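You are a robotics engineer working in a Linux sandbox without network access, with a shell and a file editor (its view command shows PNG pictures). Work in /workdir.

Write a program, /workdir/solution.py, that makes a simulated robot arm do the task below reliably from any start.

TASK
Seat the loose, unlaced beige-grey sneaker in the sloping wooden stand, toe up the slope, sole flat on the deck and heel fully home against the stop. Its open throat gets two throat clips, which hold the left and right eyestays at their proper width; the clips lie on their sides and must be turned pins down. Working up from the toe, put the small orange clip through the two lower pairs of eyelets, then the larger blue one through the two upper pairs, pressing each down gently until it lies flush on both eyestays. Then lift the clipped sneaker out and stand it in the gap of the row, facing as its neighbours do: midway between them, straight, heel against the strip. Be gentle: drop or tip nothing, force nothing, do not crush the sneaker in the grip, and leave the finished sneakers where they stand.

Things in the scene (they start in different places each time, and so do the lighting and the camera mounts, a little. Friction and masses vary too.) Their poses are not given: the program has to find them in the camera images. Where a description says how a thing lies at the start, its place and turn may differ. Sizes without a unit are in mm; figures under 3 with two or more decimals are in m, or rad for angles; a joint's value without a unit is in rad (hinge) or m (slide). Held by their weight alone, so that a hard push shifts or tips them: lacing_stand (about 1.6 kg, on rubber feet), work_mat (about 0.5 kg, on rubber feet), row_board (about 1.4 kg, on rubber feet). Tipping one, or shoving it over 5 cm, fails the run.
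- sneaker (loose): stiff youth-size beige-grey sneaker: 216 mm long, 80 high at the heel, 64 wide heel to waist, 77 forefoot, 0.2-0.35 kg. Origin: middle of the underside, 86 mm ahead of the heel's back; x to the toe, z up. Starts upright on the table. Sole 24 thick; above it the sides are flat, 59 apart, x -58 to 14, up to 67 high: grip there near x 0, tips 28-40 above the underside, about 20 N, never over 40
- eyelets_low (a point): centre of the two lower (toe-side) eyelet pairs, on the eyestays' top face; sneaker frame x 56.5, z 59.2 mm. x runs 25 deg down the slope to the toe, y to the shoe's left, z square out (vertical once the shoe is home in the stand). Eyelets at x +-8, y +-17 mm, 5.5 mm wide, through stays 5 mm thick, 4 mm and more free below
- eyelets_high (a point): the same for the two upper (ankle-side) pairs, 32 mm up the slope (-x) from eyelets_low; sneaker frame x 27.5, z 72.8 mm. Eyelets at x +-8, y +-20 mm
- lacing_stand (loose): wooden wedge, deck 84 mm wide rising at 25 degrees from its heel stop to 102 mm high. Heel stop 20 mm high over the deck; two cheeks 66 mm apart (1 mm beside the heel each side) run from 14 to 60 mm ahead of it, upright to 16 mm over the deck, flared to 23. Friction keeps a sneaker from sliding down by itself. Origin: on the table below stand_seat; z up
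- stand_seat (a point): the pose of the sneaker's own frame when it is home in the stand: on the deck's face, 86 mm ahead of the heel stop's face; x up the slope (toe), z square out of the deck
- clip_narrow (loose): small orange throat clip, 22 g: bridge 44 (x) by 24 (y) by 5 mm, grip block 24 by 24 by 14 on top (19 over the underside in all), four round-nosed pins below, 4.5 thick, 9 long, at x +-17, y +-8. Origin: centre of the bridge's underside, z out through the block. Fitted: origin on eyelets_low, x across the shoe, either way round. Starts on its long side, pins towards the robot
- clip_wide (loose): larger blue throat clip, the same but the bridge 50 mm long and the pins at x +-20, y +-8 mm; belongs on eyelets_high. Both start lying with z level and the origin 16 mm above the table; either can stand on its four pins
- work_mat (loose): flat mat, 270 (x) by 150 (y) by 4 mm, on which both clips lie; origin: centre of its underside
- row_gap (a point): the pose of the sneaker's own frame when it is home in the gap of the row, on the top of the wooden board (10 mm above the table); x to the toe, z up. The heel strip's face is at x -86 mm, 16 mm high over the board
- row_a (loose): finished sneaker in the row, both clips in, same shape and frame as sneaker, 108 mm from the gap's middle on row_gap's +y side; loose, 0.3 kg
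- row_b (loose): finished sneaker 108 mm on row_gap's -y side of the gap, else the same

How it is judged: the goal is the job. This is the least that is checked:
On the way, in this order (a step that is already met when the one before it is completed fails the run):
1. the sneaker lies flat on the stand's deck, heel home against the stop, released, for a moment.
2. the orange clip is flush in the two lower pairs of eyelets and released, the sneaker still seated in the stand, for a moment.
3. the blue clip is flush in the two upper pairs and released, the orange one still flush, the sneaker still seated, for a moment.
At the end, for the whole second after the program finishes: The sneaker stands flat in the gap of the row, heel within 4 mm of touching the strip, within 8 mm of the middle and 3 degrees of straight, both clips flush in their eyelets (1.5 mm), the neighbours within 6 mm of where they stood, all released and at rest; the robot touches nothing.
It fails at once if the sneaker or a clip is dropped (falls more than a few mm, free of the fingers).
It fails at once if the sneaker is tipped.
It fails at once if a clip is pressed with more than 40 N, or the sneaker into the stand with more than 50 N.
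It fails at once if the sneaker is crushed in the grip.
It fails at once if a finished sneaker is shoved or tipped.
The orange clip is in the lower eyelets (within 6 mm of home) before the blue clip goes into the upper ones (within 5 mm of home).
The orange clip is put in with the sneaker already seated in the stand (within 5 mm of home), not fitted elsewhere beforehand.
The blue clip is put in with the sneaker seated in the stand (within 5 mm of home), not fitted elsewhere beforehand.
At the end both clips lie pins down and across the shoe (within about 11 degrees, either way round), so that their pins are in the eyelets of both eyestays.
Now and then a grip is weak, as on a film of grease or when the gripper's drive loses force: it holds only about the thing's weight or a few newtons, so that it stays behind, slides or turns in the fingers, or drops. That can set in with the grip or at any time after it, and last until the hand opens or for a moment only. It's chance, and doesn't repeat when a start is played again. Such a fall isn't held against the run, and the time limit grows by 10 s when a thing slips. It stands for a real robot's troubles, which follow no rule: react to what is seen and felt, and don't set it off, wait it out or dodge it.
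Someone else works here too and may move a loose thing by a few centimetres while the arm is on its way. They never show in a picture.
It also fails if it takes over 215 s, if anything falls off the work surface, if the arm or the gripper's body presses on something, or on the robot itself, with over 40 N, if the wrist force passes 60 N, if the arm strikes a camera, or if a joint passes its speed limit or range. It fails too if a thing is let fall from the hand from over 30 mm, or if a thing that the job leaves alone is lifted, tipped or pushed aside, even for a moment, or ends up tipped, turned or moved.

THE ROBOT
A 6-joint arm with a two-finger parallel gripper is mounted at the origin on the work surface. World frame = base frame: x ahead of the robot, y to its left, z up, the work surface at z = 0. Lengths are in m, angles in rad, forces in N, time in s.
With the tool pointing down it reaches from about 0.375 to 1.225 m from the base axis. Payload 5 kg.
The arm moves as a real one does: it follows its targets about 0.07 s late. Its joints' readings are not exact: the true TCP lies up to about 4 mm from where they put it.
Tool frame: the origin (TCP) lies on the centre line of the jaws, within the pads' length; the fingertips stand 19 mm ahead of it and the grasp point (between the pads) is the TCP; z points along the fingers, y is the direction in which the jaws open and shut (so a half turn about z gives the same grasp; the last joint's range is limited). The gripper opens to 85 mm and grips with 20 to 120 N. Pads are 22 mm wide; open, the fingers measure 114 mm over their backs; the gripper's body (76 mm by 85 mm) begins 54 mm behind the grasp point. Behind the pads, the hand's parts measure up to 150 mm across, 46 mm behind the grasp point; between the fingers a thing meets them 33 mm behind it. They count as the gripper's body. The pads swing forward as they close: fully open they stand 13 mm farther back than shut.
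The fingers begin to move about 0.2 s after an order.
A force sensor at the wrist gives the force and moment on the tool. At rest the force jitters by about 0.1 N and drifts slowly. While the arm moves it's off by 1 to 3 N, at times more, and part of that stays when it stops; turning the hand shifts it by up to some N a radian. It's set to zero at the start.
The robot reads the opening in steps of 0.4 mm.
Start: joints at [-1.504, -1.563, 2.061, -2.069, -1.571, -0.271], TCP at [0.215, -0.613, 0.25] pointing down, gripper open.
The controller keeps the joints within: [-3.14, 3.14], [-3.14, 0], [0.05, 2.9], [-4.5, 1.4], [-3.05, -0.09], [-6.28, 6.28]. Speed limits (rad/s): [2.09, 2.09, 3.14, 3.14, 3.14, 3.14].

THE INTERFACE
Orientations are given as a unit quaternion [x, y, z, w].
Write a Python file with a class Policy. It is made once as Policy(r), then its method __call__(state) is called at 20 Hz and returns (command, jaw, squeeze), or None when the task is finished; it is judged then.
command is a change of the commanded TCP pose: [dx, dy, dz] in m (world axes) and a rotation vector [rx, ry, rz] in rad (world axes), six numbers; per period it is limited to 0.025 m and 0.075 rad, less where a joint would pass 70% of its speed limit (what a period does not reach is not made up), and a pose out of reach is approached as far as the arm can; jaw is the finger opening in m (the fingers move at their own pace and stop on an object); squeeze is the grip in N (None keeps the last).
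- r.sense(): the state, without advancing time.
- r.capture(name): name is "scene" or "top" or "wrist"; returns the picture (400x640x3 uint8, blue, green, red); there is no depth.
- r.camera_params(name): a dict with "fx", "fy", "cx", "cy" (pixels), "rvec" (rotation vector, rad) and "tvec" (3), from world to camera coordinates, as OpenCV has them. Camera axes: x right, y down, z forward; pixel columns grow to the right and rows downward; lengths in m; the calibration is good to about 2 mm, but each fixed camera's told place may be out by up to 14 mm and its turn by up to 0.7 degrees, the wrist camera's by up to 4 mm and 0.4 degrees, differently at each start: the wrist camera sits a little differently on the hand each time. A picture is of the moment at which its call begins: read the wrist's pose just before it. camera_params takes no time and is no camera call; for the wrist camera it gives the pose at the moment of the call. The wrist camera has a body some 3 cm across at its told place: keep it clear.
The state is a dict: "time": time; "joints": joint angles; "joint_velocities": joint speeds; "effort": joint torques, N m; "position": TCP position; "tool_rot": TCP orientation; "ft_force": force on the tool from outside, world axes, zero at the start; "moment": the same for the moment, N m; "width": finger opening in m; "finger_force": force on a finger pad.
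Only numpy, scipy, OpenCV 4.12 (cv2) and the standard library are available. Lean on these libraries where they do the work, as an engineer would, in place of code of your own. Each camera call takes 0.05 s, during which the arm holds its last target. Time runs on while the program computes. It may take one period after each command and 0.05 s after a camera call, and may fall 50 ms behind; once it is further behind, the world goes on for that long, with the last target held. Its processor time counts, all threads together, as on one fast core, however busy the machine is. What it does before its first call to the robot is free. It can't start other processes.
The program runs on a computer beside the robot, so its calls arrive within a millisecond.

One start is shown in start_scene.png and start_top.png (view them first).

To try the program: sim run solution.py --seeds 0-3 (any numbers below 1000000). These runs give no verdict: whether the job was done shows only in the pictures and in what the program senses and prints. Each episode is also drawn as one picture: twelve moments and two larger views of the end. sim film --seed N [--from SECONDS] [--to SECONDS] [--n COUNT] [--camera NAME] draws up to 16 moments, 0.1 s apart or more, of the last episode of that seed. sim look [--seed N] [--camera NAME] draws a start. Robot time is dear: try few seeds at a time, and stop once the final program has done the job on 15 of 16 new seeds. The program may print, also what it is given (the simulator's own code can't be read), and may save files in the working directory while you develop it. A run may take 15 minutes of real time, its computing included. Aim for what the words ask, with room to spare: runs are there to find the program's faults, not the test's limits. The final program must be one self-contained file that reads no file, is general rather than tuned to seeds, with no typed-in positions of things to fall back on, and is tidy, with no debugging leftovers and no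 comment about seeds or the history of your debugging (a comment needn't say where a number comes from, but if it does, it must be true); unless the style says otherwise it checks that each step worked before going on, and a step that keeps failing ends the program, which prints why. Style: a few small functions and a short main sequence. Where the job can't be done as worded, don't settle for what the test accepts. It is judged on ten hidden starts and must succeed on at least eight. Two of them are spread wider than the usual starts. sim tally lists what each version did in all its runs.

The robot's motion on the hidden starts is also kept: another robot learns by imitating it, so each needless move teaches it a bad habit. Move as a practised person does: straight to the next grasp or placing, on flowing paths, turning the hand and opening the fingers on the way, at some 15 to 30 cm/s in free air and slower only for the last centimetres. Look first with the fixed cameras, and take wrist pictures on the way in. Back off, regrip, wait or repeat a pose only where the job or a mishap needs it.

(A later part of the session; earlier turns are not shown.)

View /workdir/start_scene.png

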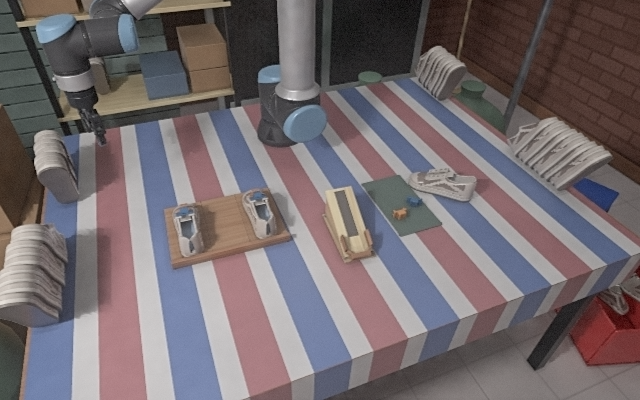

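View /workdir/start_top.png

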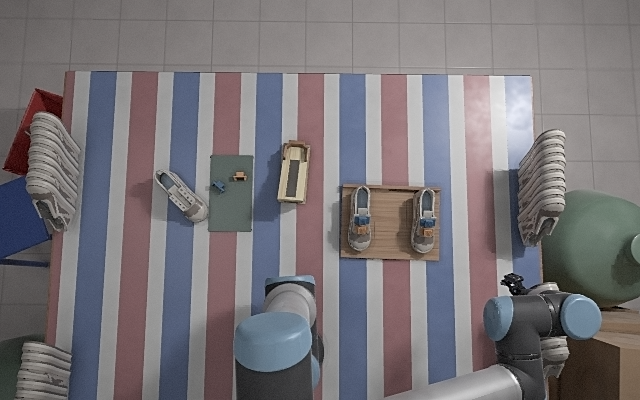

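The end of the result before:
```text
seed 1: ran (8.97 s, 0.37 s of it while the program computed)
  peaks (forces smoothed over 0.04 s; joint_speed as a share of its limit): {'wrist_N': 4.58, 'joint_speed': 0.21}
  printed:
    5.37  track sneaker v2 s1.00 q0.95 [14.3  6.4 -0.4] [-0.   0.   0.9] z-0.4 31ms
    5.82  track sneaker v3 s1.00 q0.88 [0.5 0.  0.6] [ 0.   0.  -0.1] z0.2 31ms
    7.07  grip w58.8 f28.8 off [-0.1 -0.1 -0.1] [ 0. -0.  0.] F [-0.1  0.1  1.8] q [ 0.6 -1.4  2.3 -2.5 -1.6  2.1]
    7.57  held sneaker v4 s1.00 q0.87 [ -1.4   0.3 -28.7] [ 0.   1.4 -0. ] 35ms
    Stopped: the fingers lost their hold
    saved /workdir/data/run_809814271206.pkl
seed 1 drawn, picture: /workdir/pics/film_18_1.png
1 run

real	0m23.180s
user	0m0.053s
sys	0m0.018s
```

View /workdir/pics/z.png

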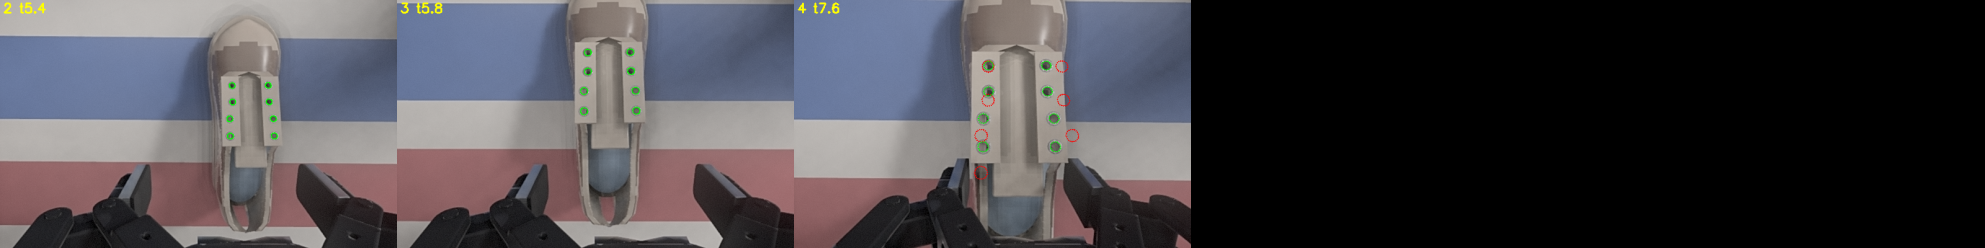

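```bash
cd /workdir; python3 dev/tr.py 1 6.8 8.1; cp data/seed_1.pkl data/seed_slip1.pkl
```

View /workdir/pics/film_18_1.png

```text
6.82 [399.74 471.84  50.15] [0.03 0.03 0.08] F [-0.41 -0.12 -0.03] M [ 0.01  0.   -0.  ] w79.5 f0.0 j0
6.87 [399.75 471.86  50.18] [0.02 0.01 0.05] F [-0.34 -0.09  0.1 ] M [ 0.01  0.   -0.01] w73.0 f0.0 j0
6.92 [399.76 471.87  50.21] [0.01 0.   0.02] F [-0.6  -0.04  0.07] M [-0.   -0.   -0.01] w65.7 f0.0 j0
6.97 [399.76 471.87  50.21] [ 0.01 -0.    0.01] F [-6.63 -3.15 22.21] M [-0.69  1.45  0.05] w58.8 f15.2 j0
7.02 [399.87 471.94  50.33] [-0.1  -0.07 -0.11] F [0.33 0.1  1.5 ] M [ 0.04 -0.11 -0.01] w58.8 f28.6 j0
7.07 [399.88 471.94  50.33] [-0.11 -0.07  0.04] F [-0.12  0.09  1.77] M [ 0.02  0.04 -0.  ] w58.8 f28.8 j0
7.12 [399.87 471.94  50.33] [-0.09 -0.07  0.75] F [-0.15  0.45  0.49] M [ 0.09 -0.07 -0.02] w58.8 f28.6 j0
7.17 [399.79 471.87  50.41] [-0.02 -0.    2.39] F [-0.39 -0.05 -2.16] M [-0.   -0.01 -0.01] w58.8 f28.3 j0
7.22 [399.62 471.76  50.84] [0.16 0.11 4.95] F [-0.34  0.13 -2.79] M [-0.01  0.01 -0.  ] w58.8 f28.2 j0
7.27 [399.58 471.73  52.22] [0.21 0.15 7.86] F [-0.1  -0.8  -1.84] M [-0.01 -0.06  0.01] w58.8 f9.3 j0
7.32 [399.58 471.71  54.79] [ 0.22  0.17 10.58] F [-0.53 -0.97 -1.59] M [ 0.   -0.08 -0.  ] w58.8 f7.6 j0
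7.37 [399.58 471.72  58.63] [ 0.22  0.17 12.59] F [-1.31 -0.53 -0.92] M [-0.   -0.02 -0.01] w58.8 f6.6 j0
7.42 [399.6  471.74  63.53] [ 0.22  0.16 13.69] F [-0.76 -0.47 -1.31] M [0.  0.1 0. ] w58.8 f5.6 j0
7.47 [399.64 471.77  69.18] [ 0.19  0.13 14.04] F [-0.09 -0.91  0.58] M [-0.01  0.11 -0.  ] w58.8 f4.5 j0
7.52 [399.7  471.82  75.16] [ 0.14  0.09 13.94] F [-1.13 -0.29 -0.25] M [ 0.    0.11 -0.01] w58.8 f4.5 j0
7.57 [399.75 471.86  81.2 ] [ 0.3  -0.23 13.41] F [-1.62 -0.8  -0.76] M [ 0.01  0.12 -0.02] w58.1 f5.4 j0
7.67 [400.07 472.1   89.6 ] [-0.03 -0.46  5.01] F [-0.39 -1.23 -1.49] M [ 0.03 -0.03  0.01] w43.9 f0.0 j0
```

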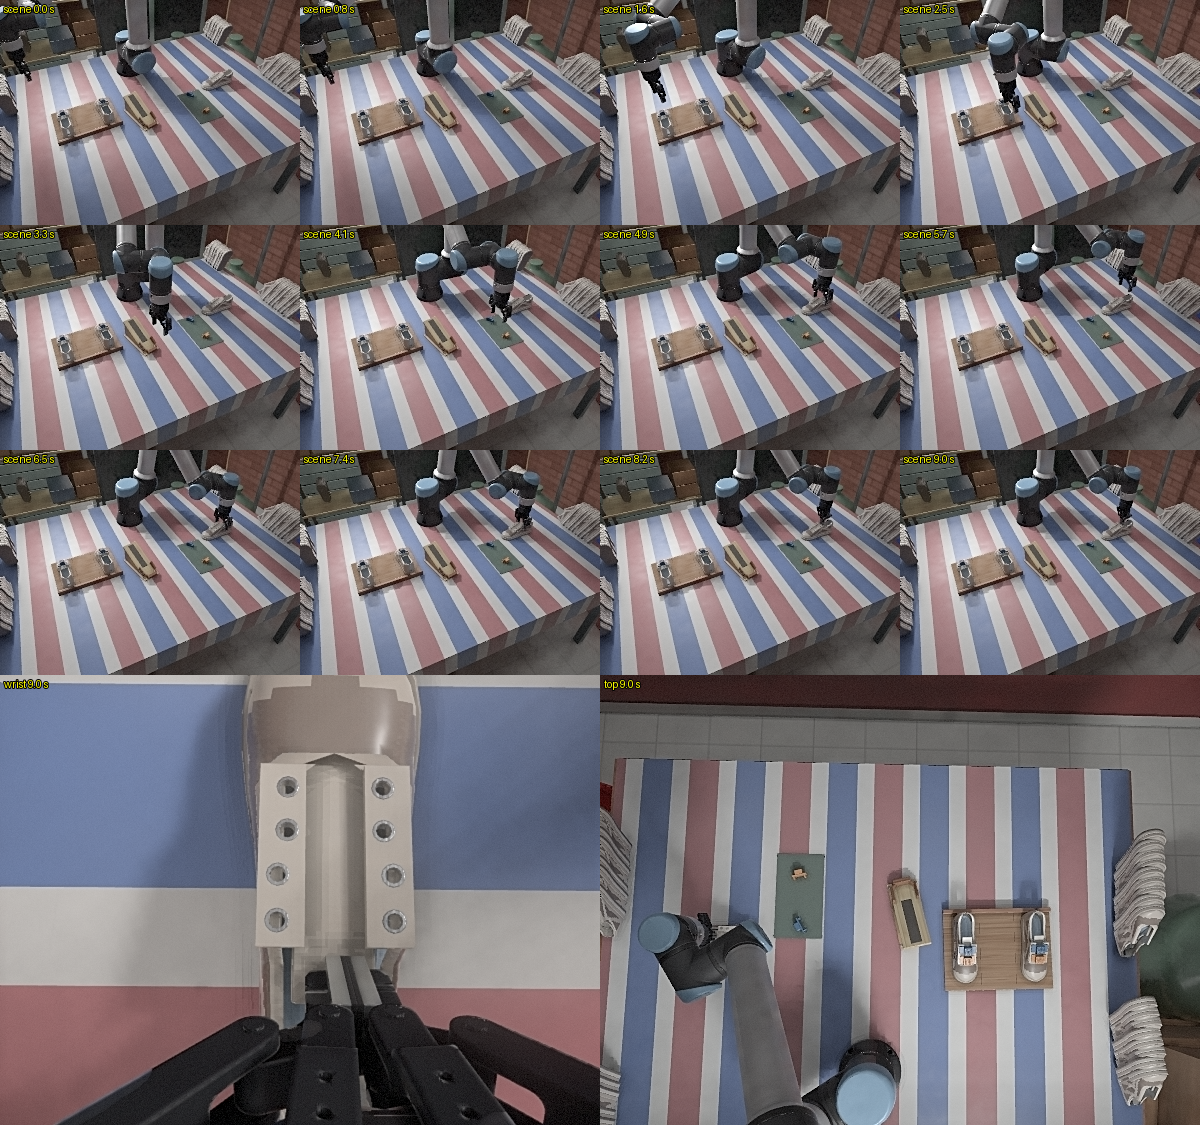

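```bash
cd /workdir; python3 - <<'E'
s=open('/workdir/solution.py').read()
s=s.replace('''    """A step did not work out; the message says why."""
''','''    """A step did not work out; the message says why."""


class Slip(Mishap):
    """The hold on a thing has weakened or shifted."""
''')
# ---- seeing
a=s.index("RESTING = ");b=s.index("def track_held")
s=s[:a]+'''# How far a pose may be off, along and about the axes of its pivot
RESTING = np.r_[5 * MM, 5 * MM, 2 * MM, 0.25 * DEG, 0.25 * DEG, 7 * DEG]
ASKEW = np.r_[5 * MM, 5 * MM, 6 * MM, 4 * DEG, 4 * DEG, 7 * DEG]
GRIPPED = np.r_[2 * MM, 2 * MM, 0.7 * MM, 0.4 * DEG, 0.4 * DEG, 2 * DEG]


def find(view, model, lie):
    """The rough pose of a thing anywhere within the arm's reach."""
    middle = shift(x=0.58)
    pose, score = search(view, model.marks, middle @ lie, middle, (0.33, 0.68), 10 * MM, np.pi, 10 * DEG)
    if score < 0.4:
        raise Mishap(f"the {model.name} is nowhere to be seen")
    return pose


def track(view, model, pose, span=0.055, spread=RESTING):
    """The exact pose of a resting thing near where it was thought to be, or None."""
    rough, score = search(view, model.marks, pose, upright(pose), span, 2.5 * MM, 25 * DEG, 5 * DEG)
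    exact, matched = fit(view, model.shapes, rough, upright(rough), spread)
    return exact if score > 0.45 and matched > 0.5 else None


def track_fallen(view, model, near):
    """The exact pose of a sneaker that may have come to rest on something, or None."""
    rough, _ = search(view, SNEAKER.marks, upright(near) @ shift(z=-near[2, 3]), upright(near), 0.2, 8 * MM, np.pi, 10 * DEG)
    found = []
    for z, roll, pitch in itertools.product((0.005, 0.025, SEAT_HEIGHT), (0, -15, 15), (0, -12, -25, 12)):
        guess = rough @ shift(z=z) @ turn(x=roll * DEG, y=pitch * DEG)
        found.append(search(view, model.marks, guess, upright(guess), 0.045, 3 * MM, 20 * DEG, 5 * DEG))
    found.sort(key=lambda result: -result[1])
    exact, matched = max((fit(view, model.shapes, pose, upright(pose), ASKEW) for pose, _ in found[:4]), key=lambda r: r[1])
    return exact if matched > 0.6 else None


'''+s[b:]
a=s.index("def spot_clip");b=s.index("    level, parts, size")
s=s[:a]+'''def spot_clip(view, clip, near, radius, lie):
    """The rough pose of a clip lying in a given way: its silhouette best matched to a patch of its colour, or None."""
'''+s[b:]
s=s.replace("for lie, yaw in itertools.product(lies, np.arange(-180, 180, 12) * DEG):","for yaw in np.arange(-180, 180, 12) * DEG:")
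s=s.replace('''    return best, best_score
''','''    return best


def track_clip(view, clip, near, radius, lies):
    """The exact pose of a loose clip that lies in one of the given ways, or None."""
    guesses = [spot_clip(view, clip, near, radius, lie) for lie in lies]
    fits = [fit(view, clip.model.shapes, pose, upright(pose), RESTING, (9, 5, 3, 2)) for pose in guesses if pose is not None]
    exact, matched = max(fits, key=lambda result: result[1], default=(None, 0))
    return exact if matched > 0.55 else None


def lie_of(pose):
    return max(LIES, key=lambda lie: lie[2, :3] @ pose[2, :3])
''')
s=s.replace('''@ turn(x=np.pi)


def spot''','''@ turn(x=np.pi)
LIES = (ON_SIDE, ON_PINS, ON_BACK)


def spot''')
# ---- arm
a=s.index("class Arm:");b=s.index("    def move(self")
s=s[:a]+'''class Arm:
    """Smooth motion: a lead point runs from goal to goal and the commanded pose is its moving average."""

    def __init__(self, robot):
        self.robot, self.state = robot, robot.sense()
        self.jaw, self.squeeze, self.mount = OPEN, 25, np.eye(4)
        self.watch_grip = False
        self.sent, self.lead = self.hand, to_polar(self.hand)
        self.trail = deque([self.lead] * len(SMOOTHING), len(SMOOTHING))

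    @property
    def hand(self):
        return frame(self.state["position"], Rotation.from_quat(self.state["tool_rot"]).as_rotvec())

    @property
    def force(self):
        return np.array(self.state["ft_force"])

    def aim(self, pose):
        """Make a nearby pose the next command, without smoothing."""
        self.lead = polar_near(pose, self.lead)
        self.trail.extend([self.lead] * len(SMOOTHING))

    def tick(self, count=1):
        for _ in range(count):
            self.trail.append(self.lead)
            before, self.sent = self.sent, from_polar(SMOOTHING @ np.array(self.trail))
            yield np.r_[self.sent[:3, 3] - before[:3, 3], rotation(self.sent @ inv(before))], self.jaw, self.squeeze
            if self.watch_grip and self.state["finger_force"] < 0.5 * self.squeeze:
                raise Slip("the grip has given way")

'''+s[b:]
a=s.index("    def settle(self)");b=s.index("    def look(self)")
s=s[:a]+'''    def settle(self):
        yield from self.tick(len(SMOOTHING))

    def halt(self):
        """Brake within a few periods."""
        self.lead = self.trail[len(SMOOTHING) // 2]
        self.trail.extend([self.lead] * 2)
        yield from self.tick(4)

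    def turning(self, *hands):
        """How far the hand has to turn to pass through these poses."""
        path = list(itertools.accumulate(hands, lambda start, hand: polar_near(hand, start), initial=self.lead))
        return norm(np.diff(path, axis=0)[:, 3:], axis=1).sum()

    def press(self, axes, direction, force, travel, zero, lean=(0, 0, 0)):
        """Creep along a direction of the axes until pushed back by force, yielding sideways. False if it never is."""
        along, lean, start = axes[:3, :3] @ direction, axes[:3, :3] @ lean, self.sent
        while (self.sent[:3, 3] - start[:3, 3]) @ along < travel:
            felt = self.force - zero
            push = -felt @ along
            if push > force:
                self.aim(self.hand)
                return True
            side = felt + push * along + lean
            give = side * max(0, 1 - 0.7 / max(norm(side), 1e-6)) * 0.015 * MM
            step = along * CREEP * PERIOD * np.clip(1 - push / force, 0.3, 1) + give.clip(-0.3 * MM, 0.3 * MM)
            self.aim(shift(*step) @ self.sent)
            yield from self.tick()
        return False

    def grip(self, width, squeeze):
        """Come to rest and close on a thing of this width."""
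        yield from self.tick(4)
        self.jaw, self.squeeze, widths = width - 12 * MM, squeeze, []
        while len(widths) < 7 or (np.ptp(widths[-3:]) > 0.5 * MM and len(widths) < 40):
            yield from self.tick()
            widths.append(self.state["width"])
        if abs(widths[-1] - width) > 4 * MM:
            raise Mishap(f"the fingers closed to {widths[-1] / MM:.0f} mm instead of {width / MM:.0f}")
        self.watch_grip = True

    def holds_something(self):
        return self.state["width"] > self.jaw + 8 * MM

    def release(self):
        self.jaw, self.watch_grip = min(OPEN, self.jaw + 0.03 + 0.012 * (self.jaw > 0.04)), False
        for _ in range(20):
            yield from self.tick()
            if self.state["width"] > self.jaw - 8 * MM:
                break

'''+s[b:]
s=s.replace("FAST, EASY, SLOW, TURN_RATE, OPEN = 0.28, 0.16, 0.07, 1.35, 0.085","FAST, EASY, SLOW, CREEP = 0.28, 0.16, 0.07, 0.009\nTURN_RATE, OPEN = 1.35, 0.085")
a=s.index("# ---------------------------------------------------------------- the job")
s=s[:a]+'''# ---------------------------------------------------------------- the job

Grasp = namedtuple("Grasp", "hand width squeeze opening")  # hand: its pose in the frame of the thing
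Load = namedtuple("Load", "model bulk grasp")
SNEAKER_GRASP = Grasp(shift(z=50 * MM) @ FLIP, 59 * MM, 25, OPEN)
HAND_SKIN = skin(HAND_BULK)


def clip_grasps(clip, lie, leans):
    """Grasps with the hand leaning from the clip's z towards its y, the pads just clear of its bridge and far side."""
    grasps = []
    for lean, camera_side, half_turn in itertools.product(np.radians(leans), (1, -1), (0,) if lie is ON_SIDE else (0, np.pi)):
        y = -9.5 + 18.5 * np.sin(lean) + 11 * abs(np.cos(lean))
        z, width = (-8, 2 * clip.half_length) if lie is ON_BACK else (7.5 + 18.5 * np.cos(lean) + 11 * np.sin(lean), 24)
        hand = turn(z=half_turn) @ shift(0, y * MM, z * MM) @ turn(x=-lean) @ turn(z=camera_side * 90 * DEG) @ FLIP
        grasps.append(Grasp(hand, width * MM, 40, (width + 16) * MM))
    return grasps


class Job:
    """What is known of the scene, and the steps of the work."""

    def __init__(self, robot):
        self.robot, self.arm = robot, Arm(robot)
        self.sneaker = self.seat = self.gap = self.mat = None
        self.clips, self.fitted = {}, 0  # poses of the clips that lie loose, by name; number of clips in the sneaker
        self.load = self.in_hand = None  # what the hand holds, and its pose in the hand

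    def survey(self):
        view = capture(self.robot, "top")
        self.gap = find(view, ROW, shift(z=BOARD_TOP))
        view.hide(corners(BOARD_BULK + ROW_BULK), self.gap)
        self.seat = find(view, STAND, shift(z=SEAT_HEIGHT) @ turn(y=-SLOPE))
        view.hide([DECK], self.seat)
        self.sneaker, self.mat = find(view, SNEAKER, np.eye(4)), find(view, MAT, np.eye(4))
        view.hidden |= 1 - view.silhouette([box((-150, 150), (-85, 85), (0, 25))], self.mat)
        for clip in CLIPS:
            self.clips[clip.model.name] = spot_clip(view, clip, self.mat, 0.2, ON_SIDE)
            if self.clips[clip.model.name] is None:
                raise Mishap(f"the {clip.model.name} is not on the mat")

    # ---- getting about

    def clearance(self, hands, ignore=None):
        """The least gap between the hand, with its load, and the things around it."""
        things = [(self.seat, STAND_BULK), (self.gap, BOARD_BULK + ROW_BULK)]
        things += [(pose, CLIP_BULK) for name, pose in self.clips.items() if name != ignore]
        things += [] if self.sneaker is None else [(self.sneaker, SNEAKER_BULK)]
        body = np.vstack([HAND_SKIN, apply(self.in_hand, skin(self.load.bulk))]) if self.load else HAND_SKIN
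        points = np.vstack([apply(hand, body) for hand in hands])
        return min(gap_to(apply(inv(pose), points), bulk) for pose, bulk in things)

    def has_room(self, hand, clip, margin):
        """Whether the hand can come down to a clip at this pose without striking anything or folding the arm too far."""
        way_in = [hand, hand @ shift(z=-0.04), shift(z=0.04) @ hand @ shift(z=-0.07)]
        return (hand[2, 2] < -0.42 and max(joints(pose)[2] for pose in way_in) < 2.8 - 4 * margin
                and self.clearance(way_in, clip.model.name) > margin)

    def travel(self, pose):
        """Go to a pose, arching over whatever is in the way."""
        start = self.arm.lead
        goal = polar_near(pose, start)
        margin = min(0.02, 0.8 * self.clearance([from_polar(start), pose]))
        for rise in np.arange(0, 0.2, 0.02):
            vias = np.linspace(start, goal, 6)[[1, 4]] + (0, 0, rise, 0, 0, 0)
            path = np.vstack([np.linspace(start, vias[0], 3), np.linspace(*vias, 9), np.linspace(vias[1], goal, 3)])
            if self.clearance(map(from_polar, path)) >= margin:
                break
        for via in vias if rise else ():
            yield from self.arm.move(from_polar(via))
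        yield from self.arm.move(pose)

    def home_in(self, pose, far, near, see, name):
        """Pass through the hand poses far(pose) and near(pose), correcting a thing's pose with a picture at each."""
        yield from self.travel(far(pose))
        for station, distance, angle in ((far, 25 * MM, 25 * DEG), (near, 5 * MM, 6 * DEG)):
            for _ in range(4):
                yield from self.arm.move(station(pose), EASY)
                before, pose = pose, see(self.arm.look(), pose)
                if pose is None:
                    pose = before
                    yield from self.arm.tick(2)
                elif not differs(before, pose, distance, angle):
                    break
            else:
                raise Mishap(f"the {name} is not where it was")
        return pose

    # ---- holding things

    def take(self, model, bulk, grasp, pose, speed):
        yield from self.arm.move(pose @ grasp.hand, speed)
        yield from self.arm.grip(grasp.width, grasp.squeeze)
        self.load, self.in_hand = Load(model, bulk, grasp), inv(grasp.hand)

    def holding_at(self, pose):
        return pose @ inv(self.in_hand)

    def check_hold(self, afresh=False):
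        """Take a picture and see how the load sits in the hand. Returns the picture with the load masked out."""
        view, (model, bulk, grasp) = self.arm.look(), self.load
        hand = self.arm.hand
        pose = track_held(view, model, hand @ self.in_hand, hand)
        if pose is not None and (afresh or differs(pose, hand @ self.in_hand, 1.2 * MM, 3 * DEG)):
            self.in_hand = inv(hand) @ pose
        if pose is None or differs(self.in_hand, inv(grasp.hand), 5 * MM, 7 * DEG):
            raise Slip(f"the {model.name} has slipped in the fingers")
        view.hide(corners(bulk), pose)
        return view

    def let_go(self):
        pose, load, self.load = self.arm.hand @ self.in_hand, self.load, None
        yield from self.arm.release(load.grasp.opening)
        return pose

    def put_down(self, place):
        """Lower the load onto a place by touch and let go. Returns where it was left."""
        arm = self.arm
        height = (inv(place) @ arm.hand @ self.in_hand)[2, 3]
        if apart(place @ shift(z=height), arm.hand @ self.in_hand) > 0.02:
            yield from self.travel(self.holding_at(place @ shift(z=0.025)))
        else:
            yield from arm.move(self.holding_at(place @ shift(z=min(max(height, 0), 0.015))), EASY)
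        yield from arm.move(self.holding_at(place @ shift(z=min(max(height, 0), 0.006))), 0.04)
        yield from arm.settle()
        yield from arm.press(place, (0, 0, -1), 4, 0.014, arm.force)
        return (yield from self.let_go())

    # ---- the sneaker

    def pick_sneaker(self, lift):
        arm, model, grasp = self.arm, THROATS[self.fitted], SNEAKER_GRASP
        arm.jaw = grasp.opening
        pose = yield from self.home_in(
            self.sneaker, lambda at: at @ shift(z=0.11) @ grasp.hand, lambda at: at @ shift(z=0.055) @ grasp.hand,
            lambda view, at: track(view, model, at), model.name)
        self.sneaker = pose
        yield from self.take(model, SNEAKER_BULK, grasp, pose, 0.12)
        self.sneaker = None
        yield from arm.move(self.holding_at(pose @ shift(*lift)), 0.12)
        self.check_hold()

    def nest_sneaker(self, home):
        """Lower the sneaker just ahead of its home, draw the heel back to the stop, set the sole down and let go."""
        arm = self.arm
        yield from arm.move(self.holding_at(home @ shift(x=6 * MM, z=28 * MM)), EASY)
        self.check_hold(afresh=True)
        yield from arm.move(self.holding_at(home @ shift(x=5 * MM, z=4 * MM)), 0.05)
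        yield from arm.settle()
        zero = arm.force
        if not (yield from arm.press(home, (-1, 0, 0), 3, 12 * MM, zero)):
            raise Slip("the heel did not come up against its stop")
        if not (yield from arm.press(home, (0, 0, -1), 6, 12 * MM, zero, lean=(-2, 0, 0))):
            raise Slip("the sole did not come down firmly")
        self.sneaker = yield from self.let_go()
        yield from arm.move(arm.sent @ shift(z=-0.075), EASY)
        seen = track(arm.look(), THROATS[self.fitted], self.sneaker, 0.01)
        if seen is None or differs(seen, home, 5 * MM, 2.5 * DEG):
            raise Mishap("the sneaker is not home")
        self.sneaker = seen

    def is_home(self, home):
        return self.sneaker is not None and not differs(self.sneaker, home, 2 * MM, 2 * DEG)

    def is_over(self, home):
        return norm((inv(home) @ self.arm.hand @ self.in_hand)[:2, 3] * (0.5, 1)) < 0.02

    def seat_sneaker(self):
        arm = self.arm
        if self.is_home(self.seat):
            return
        if not self.load:
            yield from self.pick_sneaker((0, 0, 0.055))
        if not self.is_over(self.seat):
            side, sightings = np.sign((inv(self.seat) @ arm.hand)[1, 3]), 0
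            yield from self.travel(self.holding_at(self.seat @ shift(0.01, side * 0.13, 0.055)))
            for distance in (0.125, 0.085):
                yield from arm.move(self.holding_at(self.seat @ shift(0.008, 0, 0.045)), EASY, distance)
                seat = track(self.check_hold(), STAND, self.seat)
                if seat is not None:
                    self.seat, sightings = seat, sightings + 1
            if not sightings:
                self.seat = find(capture(self.robot, "scene"), STAND, shift(z=SEAT_HEIGHT) @ turn(y=-SLOPE))
                raise Mishap("the stand is not where it was")
            yield from arm.move(self.holding_at(self.seat @ shift(0.008, 0, 0.045)), EASY)
        yield from self.nest_sneaker(self.seat)

    def shelve_sneaker(self):
        if self.is_home(self.gap):
            return
        if not self.load:
            yield from self.pick_sneaker((0.012, 0, 0.045))
        self.gap = yield from self.home_in(
            self.gap, lambda at: self.holding_at(at @ shift(0.008, 0, 0.125)), lambda at: self.holding_at(at @ shift(0.008, 0, 0.09)),
            lambda view, at: track(self.check_hold(view), NEIGHBOURS, at), NEIGHBOURS.name)
        yield from self.nest_sneaker(self.gap)

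    def refuge(self):
        """The nearest place where the sneaker in the hand can be stood."""
        for home in (self.seat, self.gap):
            if self.is_over(home):
                return home @ shift(x=4 * MM)
        now = self.arm.hand @ self.in_hand
        below = frame((*now[:2, 3], 0), (0, 0, heading(now[:3, 1]) - 90 * DEG))
        for offset in sorted(grid(range(-300, 301, 30), range(-300, 301, 30), (0,)), key=norm):
            place = shift(*offset) @ below
            if place[0, 3] < 0.8 and joints(self.holding_at(place))[2] < 2.65 and self.clearance([self.holding_at(place)]) > 0.012:
                return place
        raise Mishap("there is no room to put the sneaker down")

    # ---- the clips

    def choose_grasp(self, clip, pose, leans, margin=0.02, then=lambda grasp: []):
        """Of the grasps that have room, with the first lean that has any, the one that takes the least turning."""
        for lean in leans:
            grasps = [g for g in clip_grasps(clip, lie_of(pose), [lean]) if self.has_room(pose @ g.hand, clip, margin)]
            if grasps:
                return min(grasps, key=lambda grasp: self.arm.turning(pose @ grasp.hand, *then(grasp)))
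        return None

    def see_clip(self, view, clip, near, radius, lies):
        view.hide([DECK] + corners(SNEAKER_BULK), self.seat)
        view.hide(corners(BOARD_BULK + ROW_BULK), self.gap)
        pose = track_clip(view, clip, near, radius, lies)
        if pose is not None:
            self.clips[clip.model.name] = pose
        return pose

    def pick_clip(self, clip, grasp):
        name = clip.model.name

        def see(view, near):
            pose = self.see_clip(view, clip, near, 0.08, [lie_of(near)])
            if pose is not None and not self.has_room(pose @ grasp.hand, clip, 0.006):
                raise Mishap(f"there is no room for the hand at the {name}")
            return pose

        self.arm.jaw = grasp.opening
        pose = yield from self.home_in(
            self.clips[name], lambda at: shift(z=0.04) @ at @ grasp.hand @ shift(z=-0.07),
            lambda at: shift(z=0.005) @ at @ grasp.hand @ shift(z=-0.03), see, name)
        yield from self.take(clip.model, CLIP_BULK, grasp, pose, SLOW)
        del self.clips[name]

    def lay_clip(self, clip):
        """Put the clip in the hand down on the mat, the nearest way that leaves it handy for fitting."""
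        now = self.arm.hand @ self.in_hand
        spots = [(inv(self.mat) @ now)[:2, 3].clip((-0.105, -0.045), (0.105, 0.045))]
        spots += list(grid((-100, -50, 0, 50, 100), (-40, 40), (0,))[:, :2])
        places = [self.mat @ shift(*spot, MAT_TOP) @ turn(z=yaw) @ lie
                  for spot, yaw, lie in itertools.product(spots, np.arange(12) * 30 * DEG, (ON_SIDE, ON_PINS))]
        for place in sorted(places, key=lambda at: self.arm.turning(self.holding_at(at)) + 6 * apart(at, now)):
            if self.has_room(self.holding_at(place), clip, 0.015) and self.choose_grasp(clip, place, LEANS[:1], 0.026):
                self.clips[clip.model.name] = yield from self.put_down(place, upright(place))
                return
        raise Mishap(f"there is no room to put the {clip.model.name} down")

    def fetch_clip(self, clip):
        """Take a clip with the hand leaning as it must for fitting; first turn it on the mat if it can't be had so."""
        arm, name = self.arm, clip.model.name

        def then(grasp):
            regrip = [self.sneaker @ SNEAKER_GRASP.hand] if clip is CLIPS[-1] else []
            return [self.sneaker @ clip.home @ facing(grasp) @ grasp.hand] + regrip

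        on_back = lie_of(self.clips[name]) is ON_BACK
        grasp = None if on_back else self.choose_grasp(clip, self.clips[name], LEANS, then=then)
        if grasp is None:
            leans = (135, 150) if on_back else (90,) if lie_of(self.clips[name]) is ON_SIDE else (0,)
            grasp = self.choose_grasp(clip, self.clips[name], leans, 0.008)
            if grasp is None:
                raise Mishap(f"the hand can't get at the {name}")
            yield from self.pick_clip(clip, grasp)
            yield from arm.move(shift(z=0.02) @ arm.sent, 0.1)
            self.check_hold(afresh=True)
            yield from self.lay_clip(clip)
            yield from arm.move(shift(z=0.01) @ arm.sent @ shift(z=-0.03), EASY)
            return (yield from self.fetch_clip(clip))
        yield from self.pick_clip(clip, grasp)
        yield from arm.move(shift(z=0.04) @ arm.sent, EASY)
        self.check_hold(afresh=True)

    def fit_clip(self, clip):
        arm = self.arm
        if not self.load:
            yield from self.fetch_clip(clip)
        grasp = self.load.grasp
        way_round = facing(grasp)
        camera_on_top = grasp.hand[2, 0] > 0
        far, near = (shift(0, 0.05, 0.06), shift(0, 0.035, 0.03)) if camera_on_top else (shift(z=0.065), shift(z=0.035))
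        self.sneaker = yield from self.home_in(
            self.sneaker, lambda at: self.holding_at(at @ clip.home @ far @ way_round),
            lambda at: self.holding_at(at @ clip.home @ near @ way_round),
            lambda view, at: track(self.check_hold(view), THROATS[self.fitted], at), "sneaker")
        home = self.sneaker @ clip.home @ way_round
        yield from arm.move(self.holding_at(home @ shift(z=20 * MM)), 0.1)
        yield from arm.move(self.holding_at(home @ shift(z=11 * MM)), 0.04)
        yield from arm.settle()
        yield from arm.press(home, (0, 0, -1), 5, 15 * MM, arm.force)
        self.check_hold(arm.look())
        if (inv(home) @ arm.hand @ self.in_hand)[2, 3] > 2.5 * MM:
            raise Mishap(f"the pins of the {clip.model.name} missed the eyelets")
        yield from self.let_go()
        self.fitted += 1
        yield from arm.move(shift(z=0.04) @ arm.sent @ shift(z=-0.03), EASY)
        arm.look()

    # ---- mishaps

    def look_for(self, clip, near):
        """Find a clip, or else the sneaker, that has got away: from where the hand is, then from higher up."""
        arm, name = self.arm, clip.model.name if clip else "sneaker"
        for centre, height in ((None, 0), (near, 0.22), (near, 0.38), (self.mat, 0.38)):
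            if centre is not None:
                vantage = frame((*centre[:2, 3], height), (0, 0, arm.lead[5])) @ FLIP @ shift(x=0.02)
                yield from self.travel(vantage)
            yield from arm.settle()
            view = arm.look()
            pose = self.see_clip(view, clip, near, 0.5, LIES) if clip else track_fallen(view, THROATS[self.fitted], near)
            if pose is not None:
                self.sneaker = self.sneaker if clip else pose
                return
        raise Mishap(f"the {name} can't be found, or lies so that it can't be taken")

    def recover(self, mishap, clip):
        """Put down what is slipping, back off, and look where the thing now is."""
        arm = self.arm
        arm.watch_grip &= not isinstance(mishap, Slip)
        yield from arm.halt()
        if self.load and not isinstance(mishap, Slip):
            yield from arm.move(shift(z=0.03) @ arm.sent, SLOW)
            return
        near = arm.hand
        if self.load and arm.holds_something():
            with contextlib.suppress(Slip):
                self.check_hold(arm.look(), afresh=True)
            yield from self.lay_clip(clip) if clip else self.put_down(self.refuge())
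            near = arm.hand
        self.load = None
        yield from arm.release(0.05 if clip else OPEN)
        yield from arm.move(shift(z=0.03) @ arm.sent @ shift(z=-0.06), EASY)
        yield from self.look_for(clip, near)

    def persist(self, step, clip=None):
        """Do a step, recovering from mishaps, up to a few times."""
        for tries_left in reversed(range(5)):
            try:
                return (yield from step(clip) if clip else step())
            except Mishap as mishap:
                if not tries_left:
                    raise
                print(f"{self.arm.state['time']:.1f} s: {mishap}; trying again")
                yield from self.recover(mishap, clip)

    def run(self):
        try:
            self.survey()
            self.arm.calibrate()
            yield from self.persist(self.seat_sneaker)
            for clip in CLIPS:
                yield from self.persist(self.fit_clip, clip)
            yield from self.persist(self.shelve_sneaker)
        except Mishap as mishap:
            print(f"Giving up: {mishap}")
        self.arm.watch_grip = False
        yield from self.arm.settle()


class Policy:
    def __init__(self, r):
        self.job = Job(r)
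        self.commands = self.job.run()

    def __call__(self, state):
        self.job.arm.state = state
        return next(self.commands, None)
'''
s=s.replace("import itertools\n","import contextlib\nimport itertools\n")
s=s.replace('''    def check_hold(self, afresh=False):
        """Take a picture and see how the load sits in the hand. Returns the picture with the load masked out."""
        view, (model, bulk, grasp) = self.arm.look(), self.load
        hand = self.arm.hand
''','''    def check_hold(self, view, afresh=False):
        """See in a wrist picture how the load sits in the hand. Returns the picture with the load masked out."""
        hand, (model, bulk, grasp) = self.arm.hand, self.load
''').replace("self.check_hold()","self.check_hold(arm.look())").replace("self.check_hold(afresh=True)","self.check_hold(arm.look(), afresh=True)")
s=s.replace('''    def release(self):
        self.jaw, self.watch_grip = min(OPEN, self.jaw + 0.03 + 0.012 * (self.jaw > 0.04)), False
''','''    def release(self, opening):
        self.jaw, self.watch_grip = opening, False
''')
a=s.index("    def put_down(");b=s.index("    # ---- the sneaker")
s=s[:a]+'''    def put_down(self, place, axes):
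        """Lower the load onto a place, along the z of the axes, and let go. Returns where it was left."""
        def above(height):
            return self.holding_at(shift(*axes[:3, 2] * height) @ place)

        arm = self.arm
        height = max(0, (inv(axes) @ arm.hand @ self.in_hand)[2, 3])
        if differs(above(height), arm.hand, 0.02, 45 * DEG):
            height = 0.025
            yield from self.travel(above(height))
        yield from arm.move(above(min(height, 0.02)), EASY)
        yield from arm.move(above(min(height, 0.005)), 0.04)
        yield from arm.settle()
        yield from arm.press(axes, (0, 0, -1), 3.5, 0.012, arm.force)
        return (yield from self.let_go())

'''+s[b:]
s=s.replace('''            yield from self.lay_clip(clip) if clip else self.put_down(self.refuge())
''','''            yield from self.lay_clip(clip) if clip else self.put_down(*[self.refuge()] * 2)
''')
s=s.replace('''class Job:''','''def facing(grasp):
    """The way round for a clip in this grasp that keeps the hand on the heel's side."""
    return turn(z=0 if grasp.hand[1, 2] < 0 else np.pi)


class Job:''').replace("HAND_SKIN = skin(HAND_BULK)\n","HAND_SKIN = skin(HAND_BULK)\nLEANS = (47, 55, 62)\n")
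s=s.replace('''CLIP_BULK = ''','''ROW_BULK = [(x, (y[0] + side, y[1] + side), z) for x, y, z in SNEAKER_BULK for side in (-108, 108)]
CLIP_BULK = ''').replace("CLIP_BULK = [((-25, 25), (-12, 12), (-9, 19))]","CLIP_BULK = [((-25, 25), (-12, 12), (-9, 5)), ((-12, 12), (-12, 12), (5, 19))]")
s=s.replace('''def skin(bulk):''','''DECK = box((-100, 132), (-45, 45), (-20, 10))


def corners(bulk):
    return [grid(*extents) for extents in bulk]


def gap_to(points, bulk):
    return min(norm(points - points.clip(low, high), axis=1).min() for low, high in np.transpose(bulk, (0, 2, 1)) * MM)


def skin(bulk):''')
open('/workdir/solution.py','w').write(s)
E
time bash dev/go.sh 1; cat dev/last.log; python3 dev/show.py 1
```

View /workdir/pics/z.png

```text
seed 1: ran (46.26 s, 1.26 s of it while the program computed)
  peaks (forces smoothed over 0.04 s; joint_speed as a share of its limit): {'wrist_N': 5.12, 'joint_speed': 0.24}
  printed:
    5.42  track sneaker v2 s1.00 q0.94 [14.5  6.5 -0. ] [0.  0.  0.9] z-0.0 31ms
    5.88  track sneaker v3 s1.00 q0.91 [ 0.3 -0.1  0.3] [-0.  0. -0.] z0.2 31ms
    7.12  grip w58.8 f28.6 off [-0.1 -0.1 -0.1] [ 0. -0.  0.] F [-0.1 -0.   2.1] q [ 0.6 -1.4  2.3 -2.5 -1.6  2.1]
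    7.62  held sneaker v4 s1.00 q0.91 [ 0.1 -0.   0.2] [ 0.  0. -0.] 7ms
    9.62  held sneaker v5 s1.00 q0.94 [ 0.3 -0.2 -0.3] [-0.1 -0.2  0.1] 8ms
    9.62  track stand v5 s0.92 q1.00 [-1.  21.3  1.5] [-1.8  0.1 -3.7] z49.9 31ms
    10.07  held sneaker v6 s0.92 q0.93 [ 0.2 -0.2 -0.3] [-0.1 -0.1  0.1] 3ms
    10.07  track stand v6 s0.71 q0.88 [11.5  0.3 -1.6] [0.2 0.  0.3] z53.4 31ms
    10.57  held sneaker v7 s0.71 q0.93 [ 0.2 -0.2 -0.2] [-0.1 -0.   0.1] 7ms
    13.12  press (-1, 0, 0) False moved [-11.8  -0.1  -0. ] F [ 0.3 -1.1  0.4] lag [-0.6  0.2  0.2]
    13.1 s: the heel did not come up against its stop; trying again
    13.32  held sneaker v8 s0.71 q0.92 [ 0.1 -0.1  0. ] [-0.1 -0.1  0.1] 4ms
    14.28  press (0, 0, -1) True moved [-0.1  0.1 -1.9] F [ 2.7 -1.6  5.4] lag [ 0.   0.2 -0.2]
    16.14  track sneaker v10 s1.00 q0.97 [0.1 0.  0.4] [ 0.  -0.1  0.1] z51.3 38ms
    16.54  track sneaker v11 s1.00 q0.97 [ 0.3 -0.  -0.2] [ 0.  -0.1  0.1] z51.2 40ms
    17.79  grip w58.4 f29.1 off [-0.  -0.1 -0.2] [ 0. -0.  0.] F [-1.6  0.7  3. ] q [-0.4 -1.4  2.2 -2.  -1.8  2.5]
    18.29  held sneaker v12 s1.00 q0.90 [ 2.5 -0.2 -2.1] [-0.  -2.1 -0. ] 7ms
    18.54  held sneaker v13 s1.00 q0.91 [ 0.6 -0.  -0.6] [-0.  -0.6  0. ] 7ms
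    21.04  press (-1, 0, 0) False moved [-11.6  -0.    0. ] F [ 0.7 -0.3 -0.1] lag [-0.6  0.1  0.2]
    21.0 s: the heel did not come up against its stop; trying again
    21.24  held sneaker v14 s1.00 q0.92 [-0.1  0.  -0.1] [0.  0.1 0. ] 7ms
    22.19  press (0, 0, -1) True moved [-0.1  0.1 -2.3] F [ 1.1 -0.7  5.2] lag [ 0.   0.  -0.4]
    24.04  track sneaker v16 s1.00 q0.96 [-0.  -0.  -0.1] [ 0.  0. -0.] z49.9 35ms
    24.44  track sneaker v17 s1.00 q0.98 [ 0.1 -0.  -0.2] [ 0.  0. -0.] z49.8 35ms
    25.69  grip w58.8 f29.0 off [-0.  -0.1 -0.1] [ 0. -0.  0.] F [-1.4  0.7  2.6] q [-0.4 -1.4  2.2 -2.  -1.8  2.6]
    26.19  held sneaker v18 s1.00 q0.91 [ 0.1 -0.2  0.2] [-0.   0.1  0. ] 7ms
    26.49  held sneaker v19 s1.00 q0.92 [-0.1 -0.2  0.3] [-0.   0.2  0. ] 7ms
    28.84  press (-1, 0, 0) False moved [-11.7   0.1   0.1] F [0.1 0.4 0.1] lag [-0.6  0.1  0.1]
    28.8 s: the heel did not come up against its stop; trying again
    29.04  held sneaker v20 s1.00 q0.91 [-0.  -0.   0.1] [-0.  0.  0.] 7ms
    29.94  press (0, 0, -1) True moved [-0.1  0.1 -1.9] F [ 1.3 -0.5  4.9] lag [ 0.  -0.  -0.3]
    31.79  track sneaker v22 s1.00 q0.97 [0.  0.  0.4] [0. 0. 0.] z49.7 31ms
    32.19  track sneaker v23 s1.00 q0.99 [0.2 0.  0.1] [ 0.  0. -0.] z49.9 35ms
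    33.44  grip w58.8 f28.5 off [-0.  -0.1 -0.2] [ 0. -0.  0.] F [-1.6  0.4  3. ] q [-0.4 -1.4  2.2 -2.  -1.8  2.6]
    33.94  held sneaker v24 s1.00 q0.92 [ 0.6 -0.2 -0.2] [ 0.  -0.4  0. ] 7ms
    34.24  held sneaker v25 s1.00 q0.93 [ 0.6 -0.2 -0.2] [ 0.  -0.4  0. ] 10ms
    36.69  press (-1, 0, 0) False moved [-11.8   0.    0. ] F [0.5 0.3 0.4] lag [-0.6  0.1  0.2]
    36.7 s: the heel did not come up against its stop; trying again
    36.89  held sneaker v26 s1.00 q0.93 [ 0.1 -0.  -0.1] [-0.  -0.1 -0. ] 6ms
    37.84  press (0, 0, -1) True moved [-0.1  0.1 -2.2] F [ 2.2 -0.7  5.9] lag [ 0.1 -0.  -0.4]
    39.71  track sneaker v28 s1.00 q0.97 [-0.   0.   0.2] [ 0.  0. -0.] z49.8 35ms
    40.11  track sneaker v29 s1.00 q1.00 [ 0.2  0.1 -0.1] [-0.   0.  -0.1] z49.8 35ms
    41.36  grip w58.8 f28.5 off [-0.  -0.1 -0.2] [ 0. -0.  0.] F [-1.5  0.3  3.4] q [-0.4 -1.4  2.2 -2.  -1.8  2.6]
    41.86  held sneaker v30 s1.00 q0.93 [ 0.6 -0.2 -0.1] [ 0.  -0.4  0. ] 7ms
    42.16  held sneaker v31 s1.00 q0.93 [ 0.6 -0.2 -0.1] [ 0.  -0.4  0. ] 7ms
    44.51  press (-1, 0, 0) False moved [-11.4   0.    0. ] F [-0.1 -0.2  0.4] lag [-0.6  0.1  0.1]
    Giving up: the heel did not come up against its stop
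    saved /workdir/data/run_58987120604.pkl
seed 1 drawn, picture: /workdir/pics/film_19_1.png
1 run

real	1m1.574s
user	0m0.047s
sys	0m0.027s
```

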